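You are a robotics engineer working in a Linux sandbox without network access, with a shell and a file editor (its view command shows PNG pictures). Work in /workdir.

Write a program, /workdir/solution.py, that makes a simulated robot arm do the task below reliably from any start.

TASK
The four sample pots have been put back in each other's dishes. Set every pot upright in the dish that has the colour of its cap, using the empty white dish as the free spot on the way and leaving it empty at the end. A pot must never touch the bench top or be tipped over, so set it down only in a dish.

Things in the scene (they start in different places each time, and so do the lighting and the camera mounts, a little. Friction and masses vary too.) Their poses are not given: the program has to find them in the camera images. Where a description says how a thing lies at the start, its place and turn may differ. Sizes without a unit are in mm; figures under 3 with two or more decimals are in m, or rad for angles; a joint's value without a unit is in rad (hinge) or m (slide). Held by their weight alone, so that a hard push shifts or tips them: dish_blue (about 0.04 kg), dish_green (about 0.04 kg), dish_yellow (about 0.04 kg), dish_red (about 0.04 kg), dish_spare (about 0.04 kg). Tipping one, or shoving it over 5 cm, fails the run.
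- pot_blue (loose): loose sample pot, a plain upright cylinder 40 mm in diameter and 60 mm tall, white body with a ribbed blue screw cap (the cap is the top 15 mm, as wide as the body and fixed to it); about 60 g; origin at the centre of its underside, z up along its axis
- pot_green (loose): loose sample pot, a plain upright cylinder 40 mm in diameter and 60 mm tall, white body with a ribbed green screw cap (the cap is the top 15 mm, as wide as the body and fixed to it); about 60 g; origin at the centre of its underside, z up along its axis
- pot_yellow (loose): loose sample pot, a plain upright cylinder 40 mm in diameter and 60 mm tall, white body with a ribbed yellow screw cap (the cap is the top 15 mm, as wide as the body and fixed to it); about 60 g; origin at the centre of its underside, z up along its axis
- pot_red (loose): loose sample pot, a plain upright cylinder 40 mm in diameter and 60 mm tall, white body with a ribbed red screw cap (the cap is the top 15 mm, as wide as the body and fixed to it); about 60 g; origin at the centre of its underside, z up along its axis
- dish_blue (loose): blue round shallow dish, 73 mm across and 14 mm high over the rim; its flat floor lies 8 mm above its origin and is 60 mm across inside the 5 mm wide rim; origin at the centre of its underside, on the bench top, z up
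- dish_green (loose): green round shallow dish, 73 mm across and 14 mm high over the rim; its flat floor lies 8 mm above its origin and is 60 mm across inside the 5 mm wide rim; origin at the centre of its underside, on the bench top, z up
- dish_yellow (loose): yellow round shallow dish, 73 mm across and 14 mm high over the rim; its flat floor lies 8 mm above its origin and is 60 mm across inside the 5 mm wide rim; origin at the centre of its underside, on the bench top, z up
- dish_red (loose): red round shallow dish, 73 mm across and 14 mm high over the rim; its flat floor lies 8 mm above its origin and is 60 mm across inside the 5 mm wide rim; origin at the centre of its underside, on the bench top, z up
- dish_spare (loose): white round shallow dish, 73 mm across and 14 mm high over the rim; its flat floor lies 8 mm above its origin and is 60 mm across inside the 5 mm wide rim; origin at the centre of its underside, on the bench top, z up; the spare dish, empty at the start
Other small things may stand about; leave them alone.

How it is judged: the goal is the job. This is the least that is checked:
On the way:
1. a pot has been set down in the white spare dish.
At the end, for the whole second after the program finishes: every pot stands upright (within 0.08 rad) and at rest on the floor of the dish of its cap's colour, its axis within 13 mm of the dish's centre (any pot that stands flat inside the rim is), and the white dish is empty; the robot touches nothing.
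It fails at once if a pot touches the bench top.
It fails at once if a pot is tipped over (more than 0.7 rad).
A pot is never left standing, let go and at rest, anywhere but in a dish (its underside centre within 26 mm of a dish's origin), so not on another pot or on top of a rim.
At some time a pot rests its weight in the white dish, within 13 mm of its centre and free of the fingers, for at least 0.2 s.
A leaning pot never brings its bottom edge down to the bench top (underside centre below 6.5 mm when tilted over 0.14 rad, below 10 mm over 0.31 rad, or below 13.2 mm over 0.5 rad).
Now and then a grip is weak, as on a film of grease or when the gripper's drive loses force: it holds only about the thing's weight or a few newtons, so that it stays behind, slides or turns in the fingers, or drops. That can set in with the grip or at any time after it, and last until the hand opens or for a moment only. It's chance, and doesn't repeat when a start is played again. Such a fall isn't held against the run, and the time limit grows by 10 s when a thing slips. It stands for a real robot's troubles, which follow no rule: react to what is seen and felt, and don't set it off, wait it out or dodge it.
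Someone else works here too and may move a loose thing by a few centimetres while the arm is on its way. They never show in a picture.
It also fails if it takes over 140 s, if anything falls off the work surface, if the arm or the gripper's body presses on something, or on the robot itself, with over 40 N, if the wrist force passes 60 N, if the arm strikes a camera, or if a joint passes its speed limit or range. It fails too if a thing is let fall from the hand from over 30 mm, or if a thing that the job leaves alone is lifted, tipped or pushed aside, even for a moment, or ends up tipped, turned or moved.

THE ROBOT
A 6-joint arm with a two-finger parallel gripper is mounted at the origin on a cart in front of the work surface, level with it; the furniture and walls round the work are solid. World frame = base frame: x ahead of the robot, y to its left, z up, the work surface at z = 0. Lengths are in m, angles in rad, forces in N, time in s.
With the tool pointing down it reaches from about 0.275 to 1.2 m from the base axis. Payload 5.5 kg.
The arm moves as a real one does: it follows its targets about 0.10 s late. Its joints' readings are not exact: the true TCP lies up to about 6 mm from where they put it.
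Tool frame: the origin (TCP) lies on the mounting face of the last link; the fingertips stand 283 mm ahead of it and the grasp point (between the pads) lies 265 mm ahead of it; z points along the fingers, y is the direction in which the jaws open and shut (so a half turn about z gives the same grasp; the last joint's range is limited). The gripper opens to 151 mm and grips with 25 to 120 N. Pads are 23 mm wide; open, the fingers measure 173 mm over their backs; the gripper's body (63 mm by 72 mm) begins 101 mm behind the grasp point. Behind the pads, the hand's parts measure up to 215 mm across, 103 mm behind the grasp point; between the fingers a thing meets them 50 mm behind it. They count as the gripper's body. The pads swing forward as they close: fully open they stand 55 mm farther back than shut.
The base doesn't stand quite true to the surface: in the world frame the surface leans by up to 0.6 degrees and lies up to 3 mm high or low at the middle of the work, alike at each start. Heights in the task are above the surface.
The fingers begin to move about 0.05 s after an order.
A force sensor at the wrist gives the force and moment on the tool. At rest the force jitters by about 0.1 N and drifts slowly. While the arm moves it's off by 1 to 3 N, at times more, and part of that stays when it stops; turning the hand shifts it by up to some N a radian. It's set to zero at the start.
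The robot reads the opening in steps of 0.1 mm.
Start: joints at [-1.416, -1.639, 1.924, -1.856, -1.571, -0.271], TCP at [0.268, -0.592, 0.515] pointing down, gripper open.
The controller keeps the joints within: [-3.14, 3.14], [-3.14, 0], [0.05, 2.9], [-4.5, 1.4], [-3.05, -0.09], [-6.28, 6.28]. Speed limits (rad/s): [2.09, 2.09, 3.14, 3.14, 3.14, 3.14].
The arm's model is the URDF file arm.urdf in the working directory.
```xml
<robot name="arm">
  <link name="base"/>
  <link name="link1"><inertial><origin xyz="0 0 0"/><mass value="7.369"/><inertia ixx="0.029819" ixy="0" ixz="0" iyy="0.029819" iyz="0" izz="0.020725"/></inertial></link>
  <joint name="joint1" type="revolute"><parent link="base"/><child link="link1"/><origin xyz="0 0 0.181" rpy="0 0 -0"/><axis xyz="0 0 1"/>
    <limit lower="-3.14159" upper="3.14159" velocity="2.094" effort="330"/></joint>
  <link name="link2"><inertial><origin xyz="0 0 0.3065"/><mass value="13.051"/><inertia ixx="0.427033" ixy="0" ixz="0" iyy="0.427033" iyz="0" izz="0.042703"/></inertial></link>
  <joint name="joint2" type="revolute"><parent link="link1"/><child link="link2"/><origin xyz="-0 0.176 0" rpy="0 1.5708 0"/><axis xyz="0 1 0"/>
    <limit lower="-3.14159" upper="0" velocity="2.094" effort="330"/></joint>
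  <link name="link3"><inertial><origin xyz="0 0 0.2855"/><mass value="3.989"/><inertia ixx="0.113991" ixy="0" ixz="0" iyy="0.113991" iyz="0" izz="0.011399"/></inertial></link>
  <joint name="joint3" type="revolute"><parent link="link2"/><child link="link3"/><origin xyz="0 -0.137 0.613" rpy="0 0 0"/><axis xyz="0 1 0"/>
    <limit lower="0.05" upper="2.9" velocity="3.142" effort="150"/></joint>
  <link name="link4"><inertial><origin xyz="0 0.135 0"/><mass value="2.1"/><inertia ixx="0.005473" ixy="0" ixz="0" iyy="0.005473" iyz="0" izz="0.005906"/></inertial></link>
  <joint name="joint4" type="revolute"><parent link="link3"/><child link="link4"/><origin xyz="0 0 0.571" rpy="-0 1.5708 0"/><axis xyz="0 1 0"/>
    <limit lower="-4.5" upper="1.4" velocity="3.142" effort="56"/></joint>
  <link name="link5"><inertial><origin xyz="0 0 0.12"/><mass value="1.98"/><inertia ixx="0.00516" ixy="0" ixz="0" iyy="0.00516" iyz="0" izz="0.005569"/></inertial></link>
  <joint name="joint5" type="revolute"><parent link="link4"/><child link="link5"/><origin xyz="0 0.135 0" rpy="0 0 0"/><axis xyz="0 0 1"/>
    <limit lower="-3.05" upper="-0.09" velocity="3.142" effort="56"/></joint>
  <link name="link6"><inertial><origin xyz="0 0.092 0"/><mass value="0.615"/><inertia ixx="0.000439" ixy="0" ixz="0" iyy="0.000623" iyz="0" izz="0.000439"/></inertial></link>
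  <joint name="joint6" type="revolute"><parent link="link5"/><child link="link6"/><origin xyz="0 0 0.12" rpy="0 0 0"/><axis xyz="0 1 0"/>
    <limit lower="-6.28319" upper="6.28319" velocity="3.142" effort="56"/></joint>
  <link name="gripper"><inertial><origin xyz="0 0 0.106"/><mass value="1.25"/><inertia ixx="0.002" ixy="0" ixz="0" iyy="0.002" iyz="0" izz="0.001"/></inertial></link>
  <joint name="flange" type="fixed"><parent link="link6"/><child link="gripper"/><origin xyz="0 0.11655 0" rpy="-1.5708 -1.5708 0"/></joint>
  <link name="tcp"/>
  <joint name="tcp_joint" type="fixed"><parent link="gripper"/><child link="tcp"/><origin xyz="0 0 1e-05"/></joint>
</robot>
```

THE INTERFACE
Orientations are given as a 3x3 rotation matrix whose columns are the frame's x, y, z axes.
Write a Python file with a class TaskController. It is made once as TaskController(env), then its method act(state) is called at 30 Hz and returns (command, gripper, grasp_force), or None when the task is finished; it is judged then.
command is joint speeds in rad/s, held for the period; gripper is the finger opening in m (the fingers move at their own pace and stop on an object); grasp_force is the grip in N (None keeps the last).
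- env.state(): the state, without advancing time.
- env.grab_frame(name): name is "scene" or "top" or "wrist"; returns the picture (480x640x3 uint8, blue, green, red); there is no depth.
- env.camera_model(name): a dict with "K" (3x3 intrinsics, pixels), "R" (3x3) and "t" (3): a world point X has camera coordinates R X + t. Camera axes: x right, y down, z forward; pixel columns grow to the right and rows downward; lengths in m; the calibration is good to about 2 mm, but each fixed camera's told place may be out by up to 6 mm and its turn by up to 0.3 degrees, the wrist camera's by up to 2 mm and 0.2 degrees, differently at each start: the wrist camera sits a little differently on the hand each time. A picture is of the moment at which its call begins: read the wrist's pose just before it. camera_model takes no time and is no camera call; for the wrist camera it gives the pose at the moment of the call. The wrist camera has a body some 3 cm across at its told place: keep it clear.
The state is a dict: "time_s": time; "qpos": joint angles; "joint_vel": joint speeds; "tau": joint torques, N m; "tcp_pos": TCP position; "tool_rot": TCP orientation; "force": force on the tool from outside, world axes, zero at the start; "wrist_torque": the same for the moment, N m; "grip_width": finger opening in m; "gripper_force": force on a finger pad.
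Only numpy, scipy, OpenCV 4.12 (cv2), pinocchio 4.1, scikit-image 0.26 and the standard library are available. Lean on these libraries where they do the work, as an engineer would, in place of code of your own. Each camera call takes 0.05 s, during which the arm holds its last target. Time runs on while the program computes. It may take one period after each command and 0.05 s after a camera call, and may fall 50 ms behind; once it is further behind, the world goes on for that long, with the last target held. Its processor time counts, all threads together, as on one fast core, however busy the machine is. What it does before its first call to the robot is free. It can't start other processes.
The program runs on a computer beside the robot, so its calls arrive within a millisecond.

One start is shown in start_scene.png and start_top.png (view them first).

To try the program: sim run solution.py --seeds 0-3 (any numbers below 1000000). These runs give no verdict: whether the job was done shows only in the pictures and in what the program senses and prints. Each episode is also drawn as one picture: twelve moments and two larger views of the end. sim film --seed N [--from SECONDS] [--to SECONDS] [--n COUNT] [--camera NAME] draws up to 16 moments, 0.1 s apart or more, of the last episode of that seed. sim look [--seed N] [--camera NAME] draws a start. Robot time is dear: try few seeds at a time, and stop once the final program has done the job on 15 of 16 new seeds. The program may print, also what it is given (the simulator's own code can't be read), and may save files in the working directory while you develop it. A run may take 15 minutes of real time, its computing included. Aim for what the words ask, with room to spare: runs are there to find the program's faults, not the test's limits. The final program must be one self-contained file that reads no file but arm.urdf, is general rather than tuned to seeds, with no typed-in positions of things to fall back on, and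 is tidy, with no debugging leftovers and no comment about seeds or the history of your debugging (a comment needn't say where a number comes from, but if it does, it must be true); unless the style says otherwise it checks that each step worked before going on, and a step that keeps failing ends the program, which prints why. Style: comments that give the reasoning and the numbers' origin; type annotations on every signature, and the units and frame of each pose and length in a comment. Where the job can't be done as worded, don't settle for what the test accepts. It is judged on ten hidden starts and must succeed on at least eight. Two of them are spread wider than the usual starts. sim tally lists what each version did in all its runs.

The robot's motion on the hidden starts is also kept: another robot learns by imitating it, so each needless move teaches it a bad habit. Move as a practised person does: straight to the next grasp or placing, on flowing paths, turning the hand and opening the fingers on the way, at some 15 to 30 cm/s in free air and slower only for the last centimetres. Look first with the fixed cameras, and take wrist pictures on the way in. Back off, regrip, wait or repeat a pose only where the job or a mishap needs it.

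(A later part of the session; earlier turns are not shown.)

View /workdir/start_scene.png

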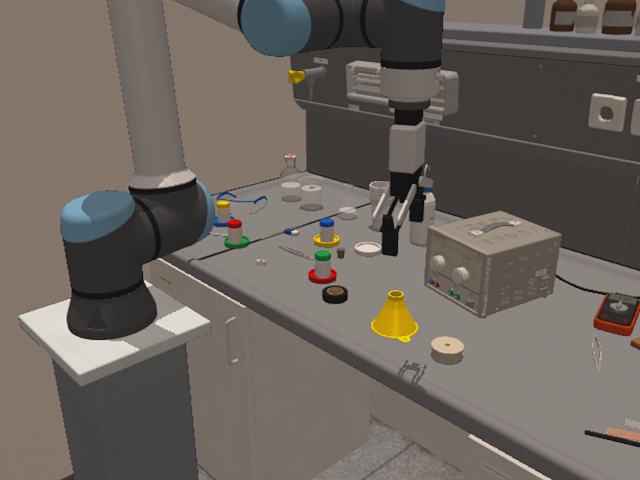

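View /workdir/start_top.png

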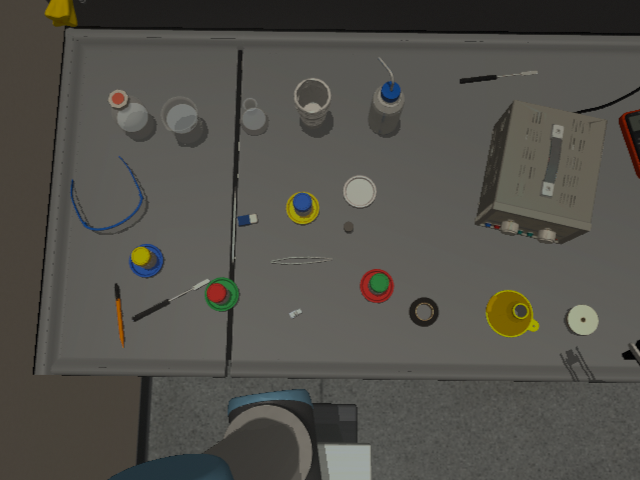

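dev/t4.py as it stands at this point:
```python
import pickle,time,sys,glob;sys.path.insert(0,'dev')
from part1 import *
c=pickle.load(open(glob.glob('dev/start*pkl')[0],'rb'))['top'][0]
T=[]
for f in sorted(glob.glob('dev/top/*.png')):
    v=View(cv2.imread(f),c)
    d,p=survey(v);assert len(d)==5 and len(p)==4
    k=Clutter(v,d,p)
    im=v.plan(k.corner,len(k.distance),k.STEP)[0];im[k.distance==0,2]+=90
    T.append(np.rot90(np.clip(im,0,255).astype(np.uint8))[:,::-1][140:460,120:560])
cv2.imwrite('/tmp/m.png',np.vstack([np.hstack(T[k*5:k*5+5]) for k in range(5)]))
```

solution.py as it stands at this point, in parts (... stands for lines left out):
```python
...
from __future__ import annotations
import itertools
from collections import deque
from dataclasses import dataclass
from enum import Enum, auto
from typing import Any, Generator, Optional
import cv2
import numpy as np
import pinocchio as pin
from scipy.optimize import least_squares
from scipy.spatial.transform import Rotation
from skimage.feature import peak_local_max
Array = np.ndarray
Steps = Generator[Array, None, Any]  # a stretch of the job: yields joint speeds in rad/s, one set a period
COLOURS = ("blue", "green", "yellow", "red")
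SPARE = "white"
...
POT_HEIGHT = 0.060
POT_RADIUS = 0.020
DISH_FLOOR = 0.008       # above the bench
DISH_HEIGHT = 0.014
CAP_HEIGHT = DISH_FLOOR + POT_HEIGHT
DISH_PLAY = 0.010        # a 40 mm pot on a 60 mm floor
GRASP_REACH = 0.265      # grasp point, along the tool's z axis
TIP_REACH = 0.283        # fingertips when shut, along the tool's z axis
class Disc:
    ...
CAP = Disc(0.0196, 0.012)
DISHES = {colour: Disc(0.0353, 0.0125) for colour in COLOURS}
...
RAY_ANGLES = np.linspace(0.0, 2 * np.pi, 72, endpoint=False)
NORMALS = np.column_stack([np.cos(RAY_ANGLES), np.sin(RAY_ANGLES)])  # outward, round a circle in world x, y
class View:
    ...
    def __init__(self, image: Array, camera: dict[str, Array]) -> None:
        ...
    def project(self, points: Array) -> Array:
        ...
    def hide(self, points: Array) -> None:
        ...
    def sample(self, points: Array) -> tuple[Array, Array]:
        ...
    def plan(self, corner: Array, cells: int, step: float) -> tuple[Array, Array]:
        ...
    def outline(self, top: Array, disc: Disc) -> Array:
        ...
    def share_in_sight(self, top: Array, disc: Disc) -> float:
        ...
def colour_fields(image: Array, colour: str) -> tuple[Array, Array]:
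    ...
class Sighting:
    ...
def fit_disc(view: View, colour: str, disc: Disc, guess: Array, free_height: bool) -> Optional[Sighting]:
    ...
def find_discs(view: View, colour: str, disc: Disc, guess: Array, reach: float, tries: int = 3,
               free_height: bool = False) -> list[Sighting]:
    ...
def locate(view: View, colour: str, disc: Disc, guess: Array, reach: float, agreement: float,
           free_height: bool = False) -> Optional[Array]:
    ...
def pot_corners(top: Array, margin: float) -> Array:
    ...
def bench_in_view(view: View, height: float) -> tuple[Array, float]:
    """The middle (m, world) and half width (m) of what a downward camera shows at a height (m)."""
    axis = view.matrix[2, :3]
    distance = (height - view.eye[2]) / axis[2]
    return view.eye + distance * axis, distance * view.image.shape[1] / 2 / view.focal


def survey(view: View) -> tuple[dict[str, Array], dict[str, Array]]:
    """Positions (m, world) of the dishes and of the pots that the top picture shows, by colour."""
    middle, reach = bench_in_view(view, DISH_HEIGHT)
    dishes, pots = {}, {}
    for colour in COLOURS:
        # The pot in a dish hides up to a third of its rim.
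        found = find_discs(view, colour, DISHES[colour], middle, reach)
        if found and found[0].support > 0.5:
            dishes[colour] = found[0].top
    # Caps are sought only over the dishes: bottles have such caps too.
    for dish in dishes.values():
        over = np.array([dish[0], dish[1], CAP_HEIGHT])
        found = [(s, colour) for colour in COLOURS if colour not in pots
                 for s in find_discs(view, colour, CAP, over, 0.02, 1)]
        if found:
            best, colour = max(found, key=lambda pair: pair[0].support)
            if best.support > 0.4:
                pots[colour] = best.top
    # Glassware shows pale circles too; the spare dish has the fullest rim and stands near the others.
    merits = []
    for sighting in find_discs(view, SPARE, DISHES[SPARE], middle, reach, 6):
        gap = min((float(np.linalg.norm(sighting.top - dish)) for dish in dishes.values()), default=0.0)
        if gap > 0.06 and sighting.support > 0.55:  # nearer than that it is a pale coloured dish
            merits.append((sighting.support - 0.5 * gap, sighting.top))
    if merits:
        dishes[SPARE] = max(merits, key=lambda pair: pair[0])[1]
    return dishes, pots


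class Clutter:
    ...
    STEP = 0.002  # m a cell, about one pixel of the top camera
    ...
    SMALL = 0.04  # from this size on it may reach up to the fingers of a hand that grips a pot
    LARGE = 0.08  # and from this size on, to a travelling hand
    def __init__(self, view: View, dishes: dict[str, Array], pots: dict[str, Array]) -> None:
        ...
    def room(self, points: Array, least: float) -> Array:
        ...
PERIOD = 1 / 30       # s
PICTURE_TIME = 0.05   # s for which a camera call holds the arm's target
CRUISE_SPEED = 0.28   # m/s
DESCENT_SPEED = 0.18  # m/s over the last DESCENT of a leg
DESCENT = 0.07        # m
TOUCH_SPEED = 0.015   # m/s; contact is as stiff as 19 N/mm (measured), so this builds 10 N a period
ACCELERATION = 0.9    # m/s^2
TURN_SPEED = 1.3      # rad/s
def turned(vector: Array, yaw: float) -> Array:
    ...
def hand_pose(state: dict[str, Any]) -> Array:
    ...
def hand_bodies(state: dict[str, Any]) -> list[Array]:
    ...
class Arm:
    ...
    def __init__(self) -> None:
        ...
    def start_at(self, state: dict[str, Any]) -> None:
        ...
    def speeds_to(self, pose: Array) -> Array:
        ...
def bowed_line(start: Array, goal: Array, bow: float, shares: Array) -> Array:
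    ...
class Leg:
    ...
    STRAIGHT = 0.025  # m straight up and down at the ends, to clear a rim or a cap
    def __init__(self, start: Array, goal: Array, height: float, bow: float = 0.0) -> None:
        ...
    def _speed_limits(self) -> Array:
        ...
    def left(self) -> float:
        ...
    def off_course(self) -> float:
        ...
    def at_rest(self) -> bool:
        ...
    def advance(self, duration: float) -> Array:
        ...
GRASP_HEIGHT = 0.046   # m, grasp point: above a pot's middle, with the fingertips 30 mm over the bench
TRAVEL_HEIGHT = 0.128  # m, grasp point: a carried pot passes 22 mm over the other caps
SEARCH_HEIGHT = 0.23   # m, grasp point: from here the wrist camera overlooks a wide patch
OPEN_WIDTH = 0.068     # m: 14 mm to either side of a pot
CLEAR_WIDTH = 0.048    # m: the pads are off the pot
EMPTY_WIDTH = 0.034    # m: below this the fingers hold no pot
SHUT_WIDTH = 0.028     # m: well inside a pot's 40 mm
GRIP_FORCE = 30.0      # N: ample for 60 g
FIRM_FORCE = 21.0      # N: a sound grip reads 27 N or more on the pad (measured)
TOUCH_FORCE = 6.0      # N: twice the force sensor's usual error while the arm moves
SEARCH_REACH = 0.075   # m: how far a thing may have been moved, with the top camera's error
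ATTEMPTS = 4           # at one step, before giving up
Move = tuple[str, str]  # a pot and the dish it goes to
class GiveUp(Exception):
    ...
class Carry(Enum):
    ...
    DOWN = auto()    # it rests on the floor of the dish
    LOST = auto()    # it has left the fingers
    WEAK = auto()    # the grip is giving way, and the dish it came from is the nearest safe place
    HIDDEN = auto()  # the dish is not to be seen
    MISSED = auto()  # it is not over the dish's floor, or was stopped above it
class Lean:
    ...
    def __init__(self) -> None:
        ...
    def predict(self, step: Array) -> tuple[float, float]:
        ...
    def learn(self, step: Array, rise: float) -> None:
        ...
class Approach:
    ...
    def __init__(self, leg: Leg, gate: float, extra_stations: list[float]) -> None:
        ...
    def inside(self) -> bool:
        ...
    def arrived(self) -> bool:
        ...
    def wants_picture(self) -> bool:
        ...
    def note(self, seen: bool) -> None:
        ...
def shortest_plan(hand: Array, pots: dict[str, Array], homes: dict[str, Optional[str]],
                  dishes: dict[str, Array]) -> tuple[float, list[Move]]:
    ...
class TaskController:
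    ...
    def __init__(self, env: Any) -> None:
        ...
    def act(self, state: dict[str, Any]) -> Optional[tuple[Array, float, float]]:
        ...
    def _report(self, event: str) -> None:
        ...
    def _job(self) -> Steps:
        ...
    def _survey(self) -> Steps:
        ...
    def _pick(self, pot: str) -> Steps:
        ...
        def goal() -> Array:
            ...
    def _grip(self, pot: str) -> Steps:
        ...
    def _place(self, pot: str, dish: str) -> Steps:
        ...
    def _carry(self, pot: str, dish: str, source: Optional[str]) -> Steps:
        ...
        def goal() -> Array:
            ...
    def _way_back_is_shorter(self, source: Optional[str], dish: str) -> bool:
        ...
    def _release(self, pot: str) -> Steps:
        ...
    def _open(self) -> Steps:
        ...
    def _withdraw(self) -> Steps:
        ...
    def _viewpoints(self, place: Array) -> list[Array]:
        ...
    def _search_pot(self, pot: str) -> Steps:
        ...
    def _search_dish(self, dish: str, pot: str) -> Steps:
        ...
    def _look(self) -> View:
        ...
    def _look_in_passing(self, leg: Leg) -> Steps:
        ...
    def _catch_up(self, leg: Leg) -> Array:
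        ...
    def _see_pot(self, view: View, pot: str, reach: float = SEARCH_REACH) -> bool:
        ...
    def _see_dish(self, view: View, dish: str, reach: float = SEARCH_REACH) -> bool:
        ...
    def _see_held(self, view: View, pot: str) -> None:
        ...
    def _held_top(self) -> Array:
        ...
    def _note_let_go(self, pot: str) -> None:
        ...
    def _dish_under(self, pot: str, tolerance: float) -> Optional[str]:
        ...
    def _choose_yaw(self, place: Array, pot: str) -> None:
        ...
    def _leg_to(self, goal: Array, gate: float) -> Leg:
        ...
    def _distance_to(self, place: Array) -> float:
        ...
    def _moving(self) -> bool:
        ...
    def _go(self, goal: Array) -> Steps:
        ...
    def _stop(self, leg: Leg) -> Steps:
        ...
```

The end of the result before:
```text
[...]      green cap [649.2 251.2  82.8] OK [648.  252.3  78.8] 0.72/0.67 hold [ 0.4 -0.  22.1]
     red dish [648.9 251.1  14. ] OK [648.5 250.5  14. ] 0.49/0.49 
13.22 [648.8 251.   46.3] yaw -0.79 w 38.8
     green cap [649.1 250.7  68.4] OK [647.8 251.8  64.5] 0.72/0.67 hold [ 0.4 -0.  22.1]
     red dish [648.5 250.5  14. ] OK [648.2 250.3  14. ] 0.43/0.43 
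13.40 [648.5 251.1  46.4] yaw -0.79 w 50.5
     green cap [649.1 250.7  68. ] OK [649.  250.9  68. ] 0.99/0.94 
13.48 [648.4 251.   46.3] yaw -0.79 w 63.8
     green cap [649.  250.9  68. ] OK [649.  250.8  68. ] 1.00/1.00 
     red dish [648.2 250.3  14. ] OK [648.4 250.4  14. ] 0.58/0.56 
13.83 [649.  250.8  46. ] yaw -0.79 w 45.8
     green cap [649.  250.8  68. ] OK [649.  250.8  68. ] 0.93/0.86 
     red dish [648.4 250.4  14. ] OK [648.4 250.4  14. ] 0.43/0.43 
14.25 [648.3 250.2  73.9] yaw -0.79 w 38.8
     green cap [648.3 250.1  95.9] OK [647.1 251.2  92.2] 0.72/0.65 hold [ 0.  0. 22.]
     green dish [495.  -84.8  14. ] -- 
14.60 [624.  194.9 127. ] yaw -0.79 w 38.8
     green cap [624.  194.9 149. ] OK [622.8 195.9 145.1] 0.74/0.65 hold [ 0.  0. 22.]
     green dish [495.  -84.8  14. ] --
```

```bash
cd /workdir; mkdir -p dev/real; cat > dev/probe2.py <<'E'
import pickle,time
class TaskController:
    def __init__(s, env): s.env=env
    def act(s, st):
        d={n:(s.env.camera_model(n), s.env.grab_frame(n)) for n in ['top','scene']}
        n=f'dev/real/{time.time_ns()}.pkl';pickle.dump(d,open(n,'wb'));print(n)
E
sim run dev/probe2.py --seeds 17-46 | awk '/^seed [0-9]+:/{s=$2} /dev\/real/{gsub(":","",s);print $1, "dev/real/s" s ".pkl"}' | xargs -n2 mv; cat > dev/t6.py <<'E'
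import pickle,sys,glob;sys.path.insert(0,'.')
from solution import *
np.set_printoptions(precision=2,suppress=True)
T=[]
for f in sorted(glob.glob('dev/real/s*.pkl')):
    D=pickle.load(open(f,'rb'));c,im=D['top'];v=View(im,c);d,p=survey(v)
    m,r=bench_in_view(v,.014)
    ds=[find_discs(v,k,DISHES[k],m,r,3) for k in COLOURS]
    cs=[find_discs(v,k,CAP,p[k],.02,1)[0].support for k in p]
    w=find_discs(v,SPARE,DISHES[SPARE],m,r,6)
    print(f[10:12],len(d),len(p),'dish %.2f/%.2f cap %.2f'%(min(x[0].support for x in ds),max([x[1].support for x in ds if len(x)>1 and np.linalg.norm(x[1].top-x[0].top)>.03]+[0]),min(cs)),d.get(SPARE),*['%s %.2f'%(s.top[:2],s.support) for s in w[:4]])
    if f[10:12]=='17':cv2.imwrite('/tmp/m.png',np.hstack([cv2.resize(im[60:360,80:380],None,fx=3,fy=3,interpolation=0),cv2.resize(D['scene'][1][100:400,130:430],None,fx=3,fy=3,interpolation=0)]))
E
python dev/t6.py
```

View /tmp/m.png

```text
17 5 4 dish 0.78/0.28 cap 0.75 [0.84 0.26 0.01] [0.84 0.26] 0.92 [0.43 0.2 ] 0.86 [0.84 0.37] 0.64 [ 0.41 -0.6 ] 0.43
18 5 4 dish 0.81/0.35 cap 0.89 [ 0.57 -0.31  0.01] [ 0.57 -0.31] 1.00 [0.84 0.26] 0.88 [0.85 0.38] 0.69 [ 0.41 -0.6 ] 0.44
19 5 4 dish 0.78/0.46 cap 0.78 [0.71 0.03 0.01] [0.71 0.03] 1.00 [0.84 0.27] 0.83 [0.85 0.38] 0.69 [ 0.41 -0.6 ] 0.44
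20 5 4 dish 0.82/0.32 cap 0.94 [ 0.45 -0.18  0.01] [ 0.45 -0.18] 0.94 [0.84 0.37] 0.68 [ 0.85 -0.19] 0.65 [0.84 0.26] 0.58
21 5 4 dish 0.81/0.36 cap 0.78 [ 0.47 -0.11  0.01] [ 0.47 -0.11] 0.94 [0.85 0.27] 0.81 [0.85 0.38] 0.78 [ 0.12 -0.12] 0.42
22 5 4 dish 0.79/0.40 cap 0.68 [0.61 0.03 0.01] [0.61 0.03] 1.00 [0.84 0.26] 0.90 [0.85 0.37] 0.78 [ 0.41 -0.61] 0.49
23 5 4 dish 0.82/0.33 cap 0.94 [0.67 0.22 0.01] [0.67 0.22] 1.00 [0.84 0.25] 0.94 [0.85 0.37] 0.67 [ 0.4 -0.6] 0.42
24 5 4 dish 0.82/0.29 cap 0.81 [ 0.59 -0.22  0.01] [ 0.59 -0.22] 1.00 [0.83 0.27] 0.76 [0.84 0.38] 0.61 [ 0.41 -0.6 ] 0.47
25 5 4 dish 0.82/0.38 cap 0.86 [ 0.64 -0.03  0.01] [ 0.64 -0.03] 1.00 [0.83 0.26] 0.72 [0.84 0.37] 0.61 [ 0.41 -0.61] 0.38
26 5 4 dish 0.92/0.36 cap 0.86 [ 0.44 -0.14  0.01] [ 0.44 -0.14] 0.96 [0.84 0.26] 0.90 [0.84 0.37] 0.75 [ 0.4 -0.6] 0.42
27 5 4 dish 0.85/0.33 cap 0.89 [0.61 0.24 0.01] [0.61 0.24] 0.99 [0.84 0.26] 0.83 [0.85 0.37] 0.67 [ 0.41 -0.61] 0.35
28 5 4 dish 0.78/0.36 cap 0.86 [ 0.52 -0.15  0.01] [ 0.52 -0.15] 1.00 [0.84 0.38] 0.86 [0.84 0.27] 0.82 [ 0.41 -0.6 ] 0.43
29 5 4 dish 0.81/0.42 cap 0.79 [0.44 0.11 0.01] [0.44 0.11] 0.97 [0.83 0.26] 0.82 [0.84 0.37] 0.61 [ 0.41 -0.6 ] 0.43
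30 5 4 dish 0.83/0.28 cap 0.85 [ 0.39 -0.16  0.01] [ 0.39 -0.16] 1.00 [0.84 0.37] 0.68 [0.83 0.26] 0.67 [ 0.41 -0.61] 0.32
31 5 4 dish 0.82/0.35 cap 0.85 [0.47 0.18 0.01] [0.47 0.18] 0.96 [0.85 0.26] 0.89 [0.85 0.37] 0.83 [ 0.42 -0.6 ] 0.42
32 5 4 dish 0.85/0.36 cap 0.81 [ 0.68 -0.03  0.01] [ 0.68 -0.03] 1.00 [0.84 0.27] 0.72 [0.85 0.38] 0.68 [ 0.41 -0.6 ] 0.35
33 5 4 dish 0.81/0.43 cap 0.93 [ 0.66 -0.02  0.01] [ 0.66 -0.02] 1.00 [0.84 0.26] 0.86 [0.85 0.37] 0.69 [ 0.41 -0.61] 0.44
34 5 4 dish 0.83/0.33 cap 0.76 [ 0.58 -0.22  0.01] [ 0.58 -0.22] 1.00 [0.84 0.26] 0.81 [0.84 0.37] 0.68 [ 0.4  -0.61] 0.35
35 5 4 dish 0.85/0.35 cap 0.93 [ 0.66 -0.02  0.01] [ 0.66 -0.02] 1.00 [0.84 0.26] 0.90 [0.84 0.37] 0.74 [ 0.41 -0.61] 0.42
36 5 4 dish 0.83/0.40 cap 0.86 [0.51 0.3  0.01] [0.51 0.3 ] 1.00 [0.84 0.26] 0.93 [0.84 0.37] 0.76 [ 0.41 -0.61] 0.35
37 5 4 dish 0.81/0.31 cap 0.83 [ 0.46 -0.18  0.01] [ 0.46 -0.18] 1.00 [0.85 0.26] 0.86 [0.85 0.37] 0.68 [ 0.42 -0.6 ] 0.43
38 5 4 dish 0.79/0.35 cap 0.69 [0.43 0.08 0.01] [0.43 0.08] 1.00 [0.85 0.27] 0.96 [0.85 0.38] 0.79 [ 0.41 -0.6 ] 0.44
39 5 4 dish 0.79/0.36 cap 0.92 [ 0.67 -0.14  0.01] [ 0.67 -0.14] 1.00 [0.84 0.26] 0.92 [0.85 0.37] 0.75 [ 0.41 -0.61] 0.35
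40 5 4 dish 0.81/0.31 cap 0.74 [ 0.49 -0.18  0.01] [ 0.49 -0.18] 0.99 [0.83 0.25] 0.93 [0.84 0.36] 0.69 [ 0.4  -0.61] 0.43
41 5 4 dish 0.90/0.44 cap 0.79 [ 0.44 -0.16  0.01] [ 0.44 -0.16] 0.97 [0.84 0.26] 0.96 [0.84 0.37] 0.75 [ 0.4 -0.6] 0.44
42 5 4 dish 0.78/0.38 cap 0.69 [0.49 0.18 0.01] [0.49 0.18] 0.97 [0.84 0.26] 0.88 [0.85 0.37] 0.85 [ 0.41 -0.61] 0.43
43 5 4 dish 0.83/0.31 cap 0.82 [0.46 0.11 0.01] [0.46 0.11] 0.93 [0.84 0.26] 0.83 [0.84 0.38] 0.69 [ 0.41 -0.6 ] 0.43
44 5 4 dish 0.82/0.35 cap 0.83 [ 0.45 -0.12  0.01] [ 0.45 -0.12] 1.00 [0.85 0.26] 0.89 [0.85 0.37] 0.65 [ 0.42 -0.6 ] 0.36
45 5 4 dish 0.81/0.47 cap 0.97 [0.45 0.1  0.01] [0.45 0.1 ] 0.99 [0.85 0.26] 0.94 [0.85 0.37] 0.71 [ 0.42 -0.61] 0.40
46 5 4 dish 0.79/0.28 cap 0.78 [ 0.59 -0.25  0.01] [ 0.59 -0.25] 1.00 [0.84 0.26] 0.79 [0.85 0.37] 0.76 [ 0.32 -0.47] 0.36
```

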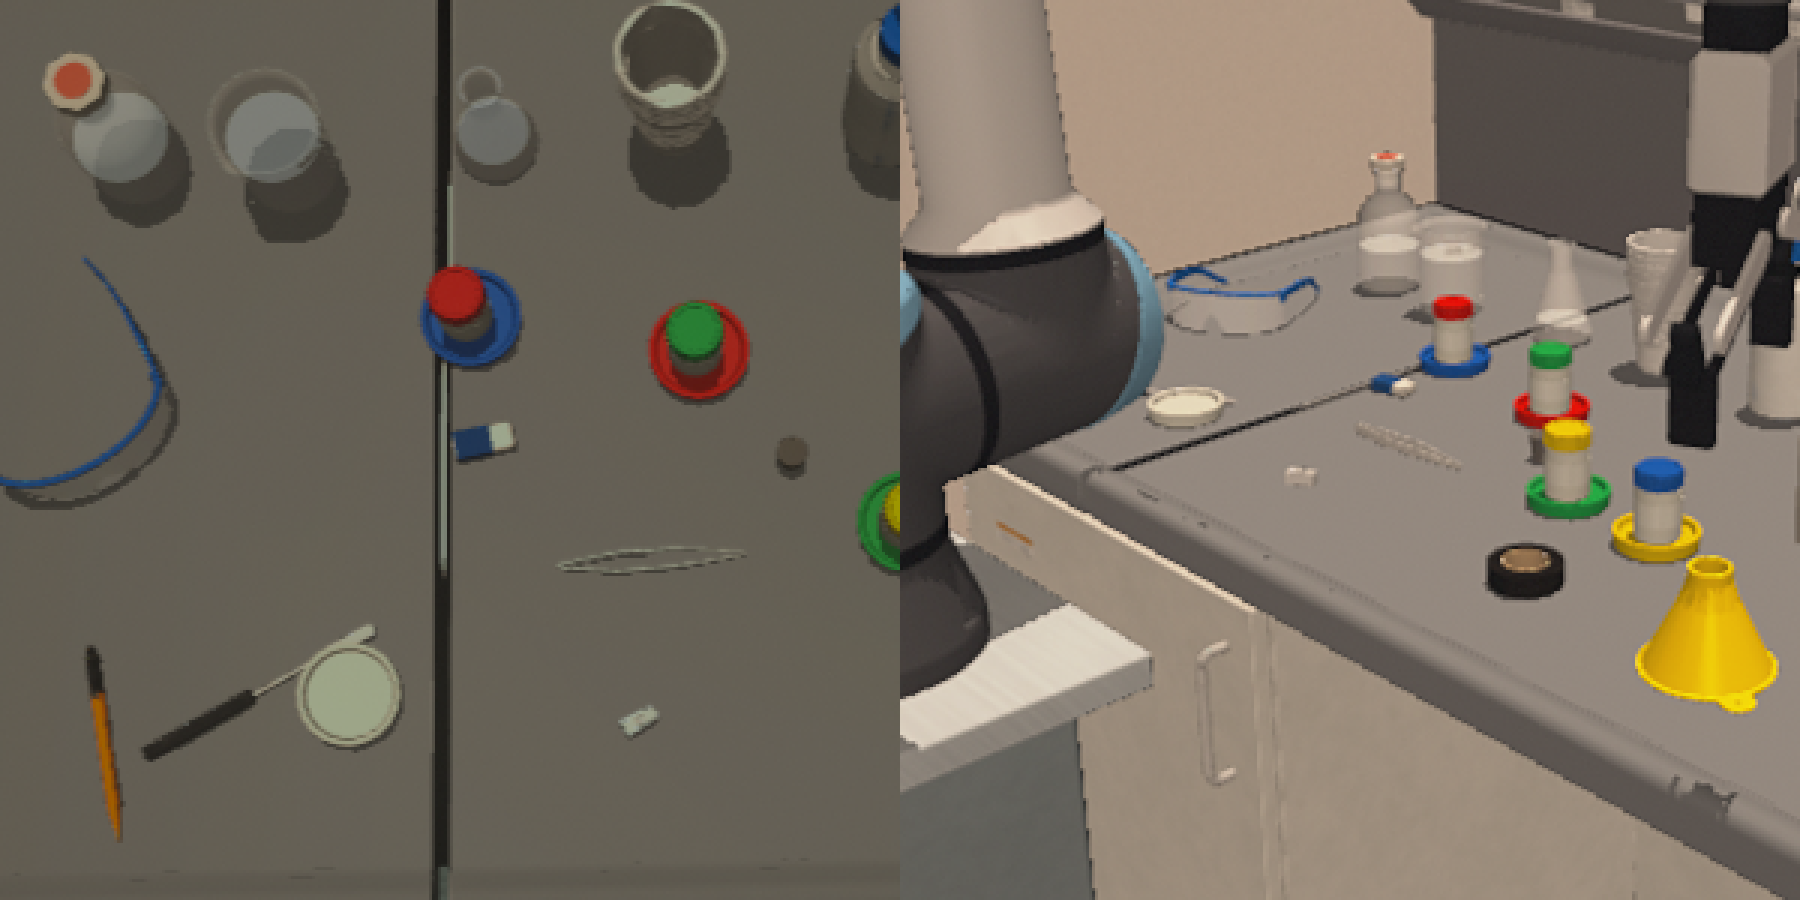

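```bash
cd /workdir; python - <<'E'
s=open('solution.py').read()
i=s.index("    # Glassware shows pale circles too");j=s.index("    return dishes, pots")
s=s[:i]+'''    # The liquid in a beaker is a pale circle of much the same size, but only a dish has a rim round its floor.
    merits = [(s.support + rim_share(view, s.top), s.top)
              for s in find_discs(view, SPARE, DISHES[SPARE], middle, reach, 8)
              if all(np.linalg.norm(s.top - dish) > 0.06 for dish in dishes.values())]
    merit, top = max(merits, key=lambda pair: pair[0], default=(0.0, None))
    if merit > 1.2:
        dishes[SPARE] = top
'''+s[j:]
s=s.replace('''def survey(''','''def rim_share(view: View, top: Array) -> float:
    """The share of the way round a dish at top (m, world) on which a dark line parts its floor from its rim."""
    radii = np.linspace(0.026, 0.035, 10)  # m; the rim's shaded inner wall lies at 0.030
    points = top + radii[:, None] * np.column_stack([NORMALS, np.zeros(len(NORMALS))])[:, None]
    grey = view.sample(points)[0].mean(axis=2)
    floor_side = np.maximum.accumulate(grey, axis=1)
    rim_side = np.maximum.accumulate(grey[:, ::-1], axis=1)[:, ::-1]
    return float(np.mean(np.any(grey < 0.96 * np.minimum(floor_side, rim_side) - 1.0, axis=1)))


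def survey(''')
open('solution.py','w').write(s)
E
cat > dev/t7.py <<'E'
import pickle,sys,glob;sys.path.insert(0,'.')
from solution import *
np.set_printoptions(precision=2,suppress=True)
c0=pickle.load(open(glob.glob('dev/start*pkl')[0],'rb'))['top'][0]
R=[];box=[]
for f in sorted(glob.glob('dev/real/s*.pkl')+glob.glob('dev/top/*png')):
    c,im=pickle.load(open(f,'rb'))['top'] if 'pkl' in f else (c0,cv2.imread(f))
    v=View(im,c);m,r=bench_in_view(v,.014)
    w=sorted([(s.support+rim_share(v,s.top),s.support,rim_share(v,s.top),*s.top[:2]) for s in find_discs(v,SPARE,DISHES[SPARE],m,r,8)])[::-1]
    w=[w[0]]+[x for x in w if np.hypot(x[3]-w[0][3],x[4]-w[0][4])>.02]
    R.append((w[0][0]-w[1][0],f,np.array(w[0]),np.array(w[1])))
    d,p=survey(v);assert len(d)==5 and len(p)==4
    k=Clutter(v,d,p);box.append(k.room(np.array([.62,-.37]),Clutter.LARGE)+.012)
for r in sorted(R)[:12]:print(*r)
print(min(r[2][0] for r in R),max(r[3][0] for r in R),max(r[2][3] for r in R),np.sort(box)[-6:])
E
python dev/t7.py
```

```text
0.6527777777777778 dev/top/17.png [1.64 0.83 0.81 0.46 0.21] [0.99 0.92 0.07 0.86 0.28]
0.6944444444444445 dev/real/s17.pkl [1.67 0.86 0.81 0.43 0.2 ] [0.97 0.92 0.06 0.84 0.26]
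0.6944444444444446 dev/real/s45.pkl [1.71 0.99 0.72 0.45 0.1 ] [1.01 0.94 0.07 0.85 0.26]
0.7083333333333334 dev/top/20.png [ 1.42  0.93  0.49  0.47 -0.15] [0.71 0.68 0.03 0.85 0.41]
0.7222222222222224 dev/real/s23.pkl [1.71 1.   0.71 0.67 0.22] [0.99 0.94 0.04 0.84 0.25]
0.75 dev/real/s36.pkl [1.74 1.   0.74 0.51 0.3 ] [0.99 0.93 0.06 0.84 0.26]
0.763888888888889 dev/top/55.png [ 1.74  1.    0.74  0.7  -0.16] [0.97 0.92 0.06 0.85 0.3 ]
0.7916666666666667 dev/real/s20.pkl [ 1.49  0.94  0.54  0.45 -0.18] [0.69 0.68 0.01 0.84 0.37]
0.8055555555555556 dev/top/49.png [ 1.74  1.    0.74  0.57 -0.31] [0.93 0.86 0.07 0.85 0.25]
0.8194444444444444 dev/real/s42.pkl [1.75 0.97 0.78 0.49 0.18] [0.93 0.88 0.06 0.84 0.26]
0.8333333333333334 dev/top/13.png [1.76 1.   0.76 0.64 0.21] [0.93 0.89 0.04 0.87 0.28]
0.8472222222222223 dev/top/11.png [1.74 1.   0.74 0.51 0.13] [0.89 0.82 0.07 0.83 0.27]
1.4166666666666667 1.027777777777778 0.7138714666828962 [0.03 0.03 0.03 0.03 0.03 0.04]
```

```bash
cd /workdir; python - <<'E'
import pickle,glob,cv2,numpy as np
import solution as S
T=[]
for f in sorted(glob.glob('dev/old/run_200*')):
  log,pics,ev=pickle.load(open(f,'rb'))
  for st,c,im,fr,fs in pics:
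    bad=[x for x in fs if x[5] and np.linalg.norm(S.hand_pose(st)[:2]-x[3][:2])<.04 and x[5][0][1]<(.8 if x[4] else .7)*x[5][0][2]]
    if bad:
      print(f,round(st['time_s'],2),[(x[0],x[4],x[6] is not None,[(np.round((a-x[3])*1e3,1).tolist(),round(b,2),round(c_,2)) for a,b,c_ in x[5][:1]]) for x in fs if x[1]<.03])
      im=cv2.imdecode(im,1);b=S.colour_fields(im.astype(np.float32),bad[0][0])[0]
      T.append(cv2.resize(np.vstack([im[170:330,250:410],np.dstack([(b*255).astype(np.uint8)]*3)[170:330,250:410]]),None,fx=2,fy=2))
cv2.imwrite('/tmp/m.png',np.hstack(T[:7]))
E
```

View /tmp/m.png

```text
dev/old/run_20025968.pkl 9.56 [('blue', 1.0, False, [([-5.7, -1.6, 3.1], np.float64(0.38), 0.69)]), ('blue', 1.0, False, [([-3.7, -1.2, 2.7], np.float64(0.33), 0.69)]), ('blue', 1.0, False, [([-3.6, -1.2, 15.1], np.float64(0.33), 0.71)])]
dev/old/run_20025968.pkl 21.76 [('yellow', 1.0, True, [([2.0, -0.9, 8.3], np.float64(0.46), 0.62)])]
dev/old/run_20050644.pkl 2.91 [('green', 0.0, True, [([0.7, 0.6, 0.0], np.float64(0.58), 1.0)])]
dev/old/run_20061094.pkl 10.75 [('yellow', 0.0, True, [([1.5, 0.9, 0.0], np.float64(0.64), 1.0)])]
dev/old/run_20061094.pkl 11.13 [('yellow', 0.0, True, [([-0.8, -0.9, 0.0], np.float64(0.69), 1.0)])]
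dev/old/run_20061094.pkl 25.57 [('red', 0.0, True, [([0.3, -0.5, 0.0], np.float64(0.57), 0.85)])]
```

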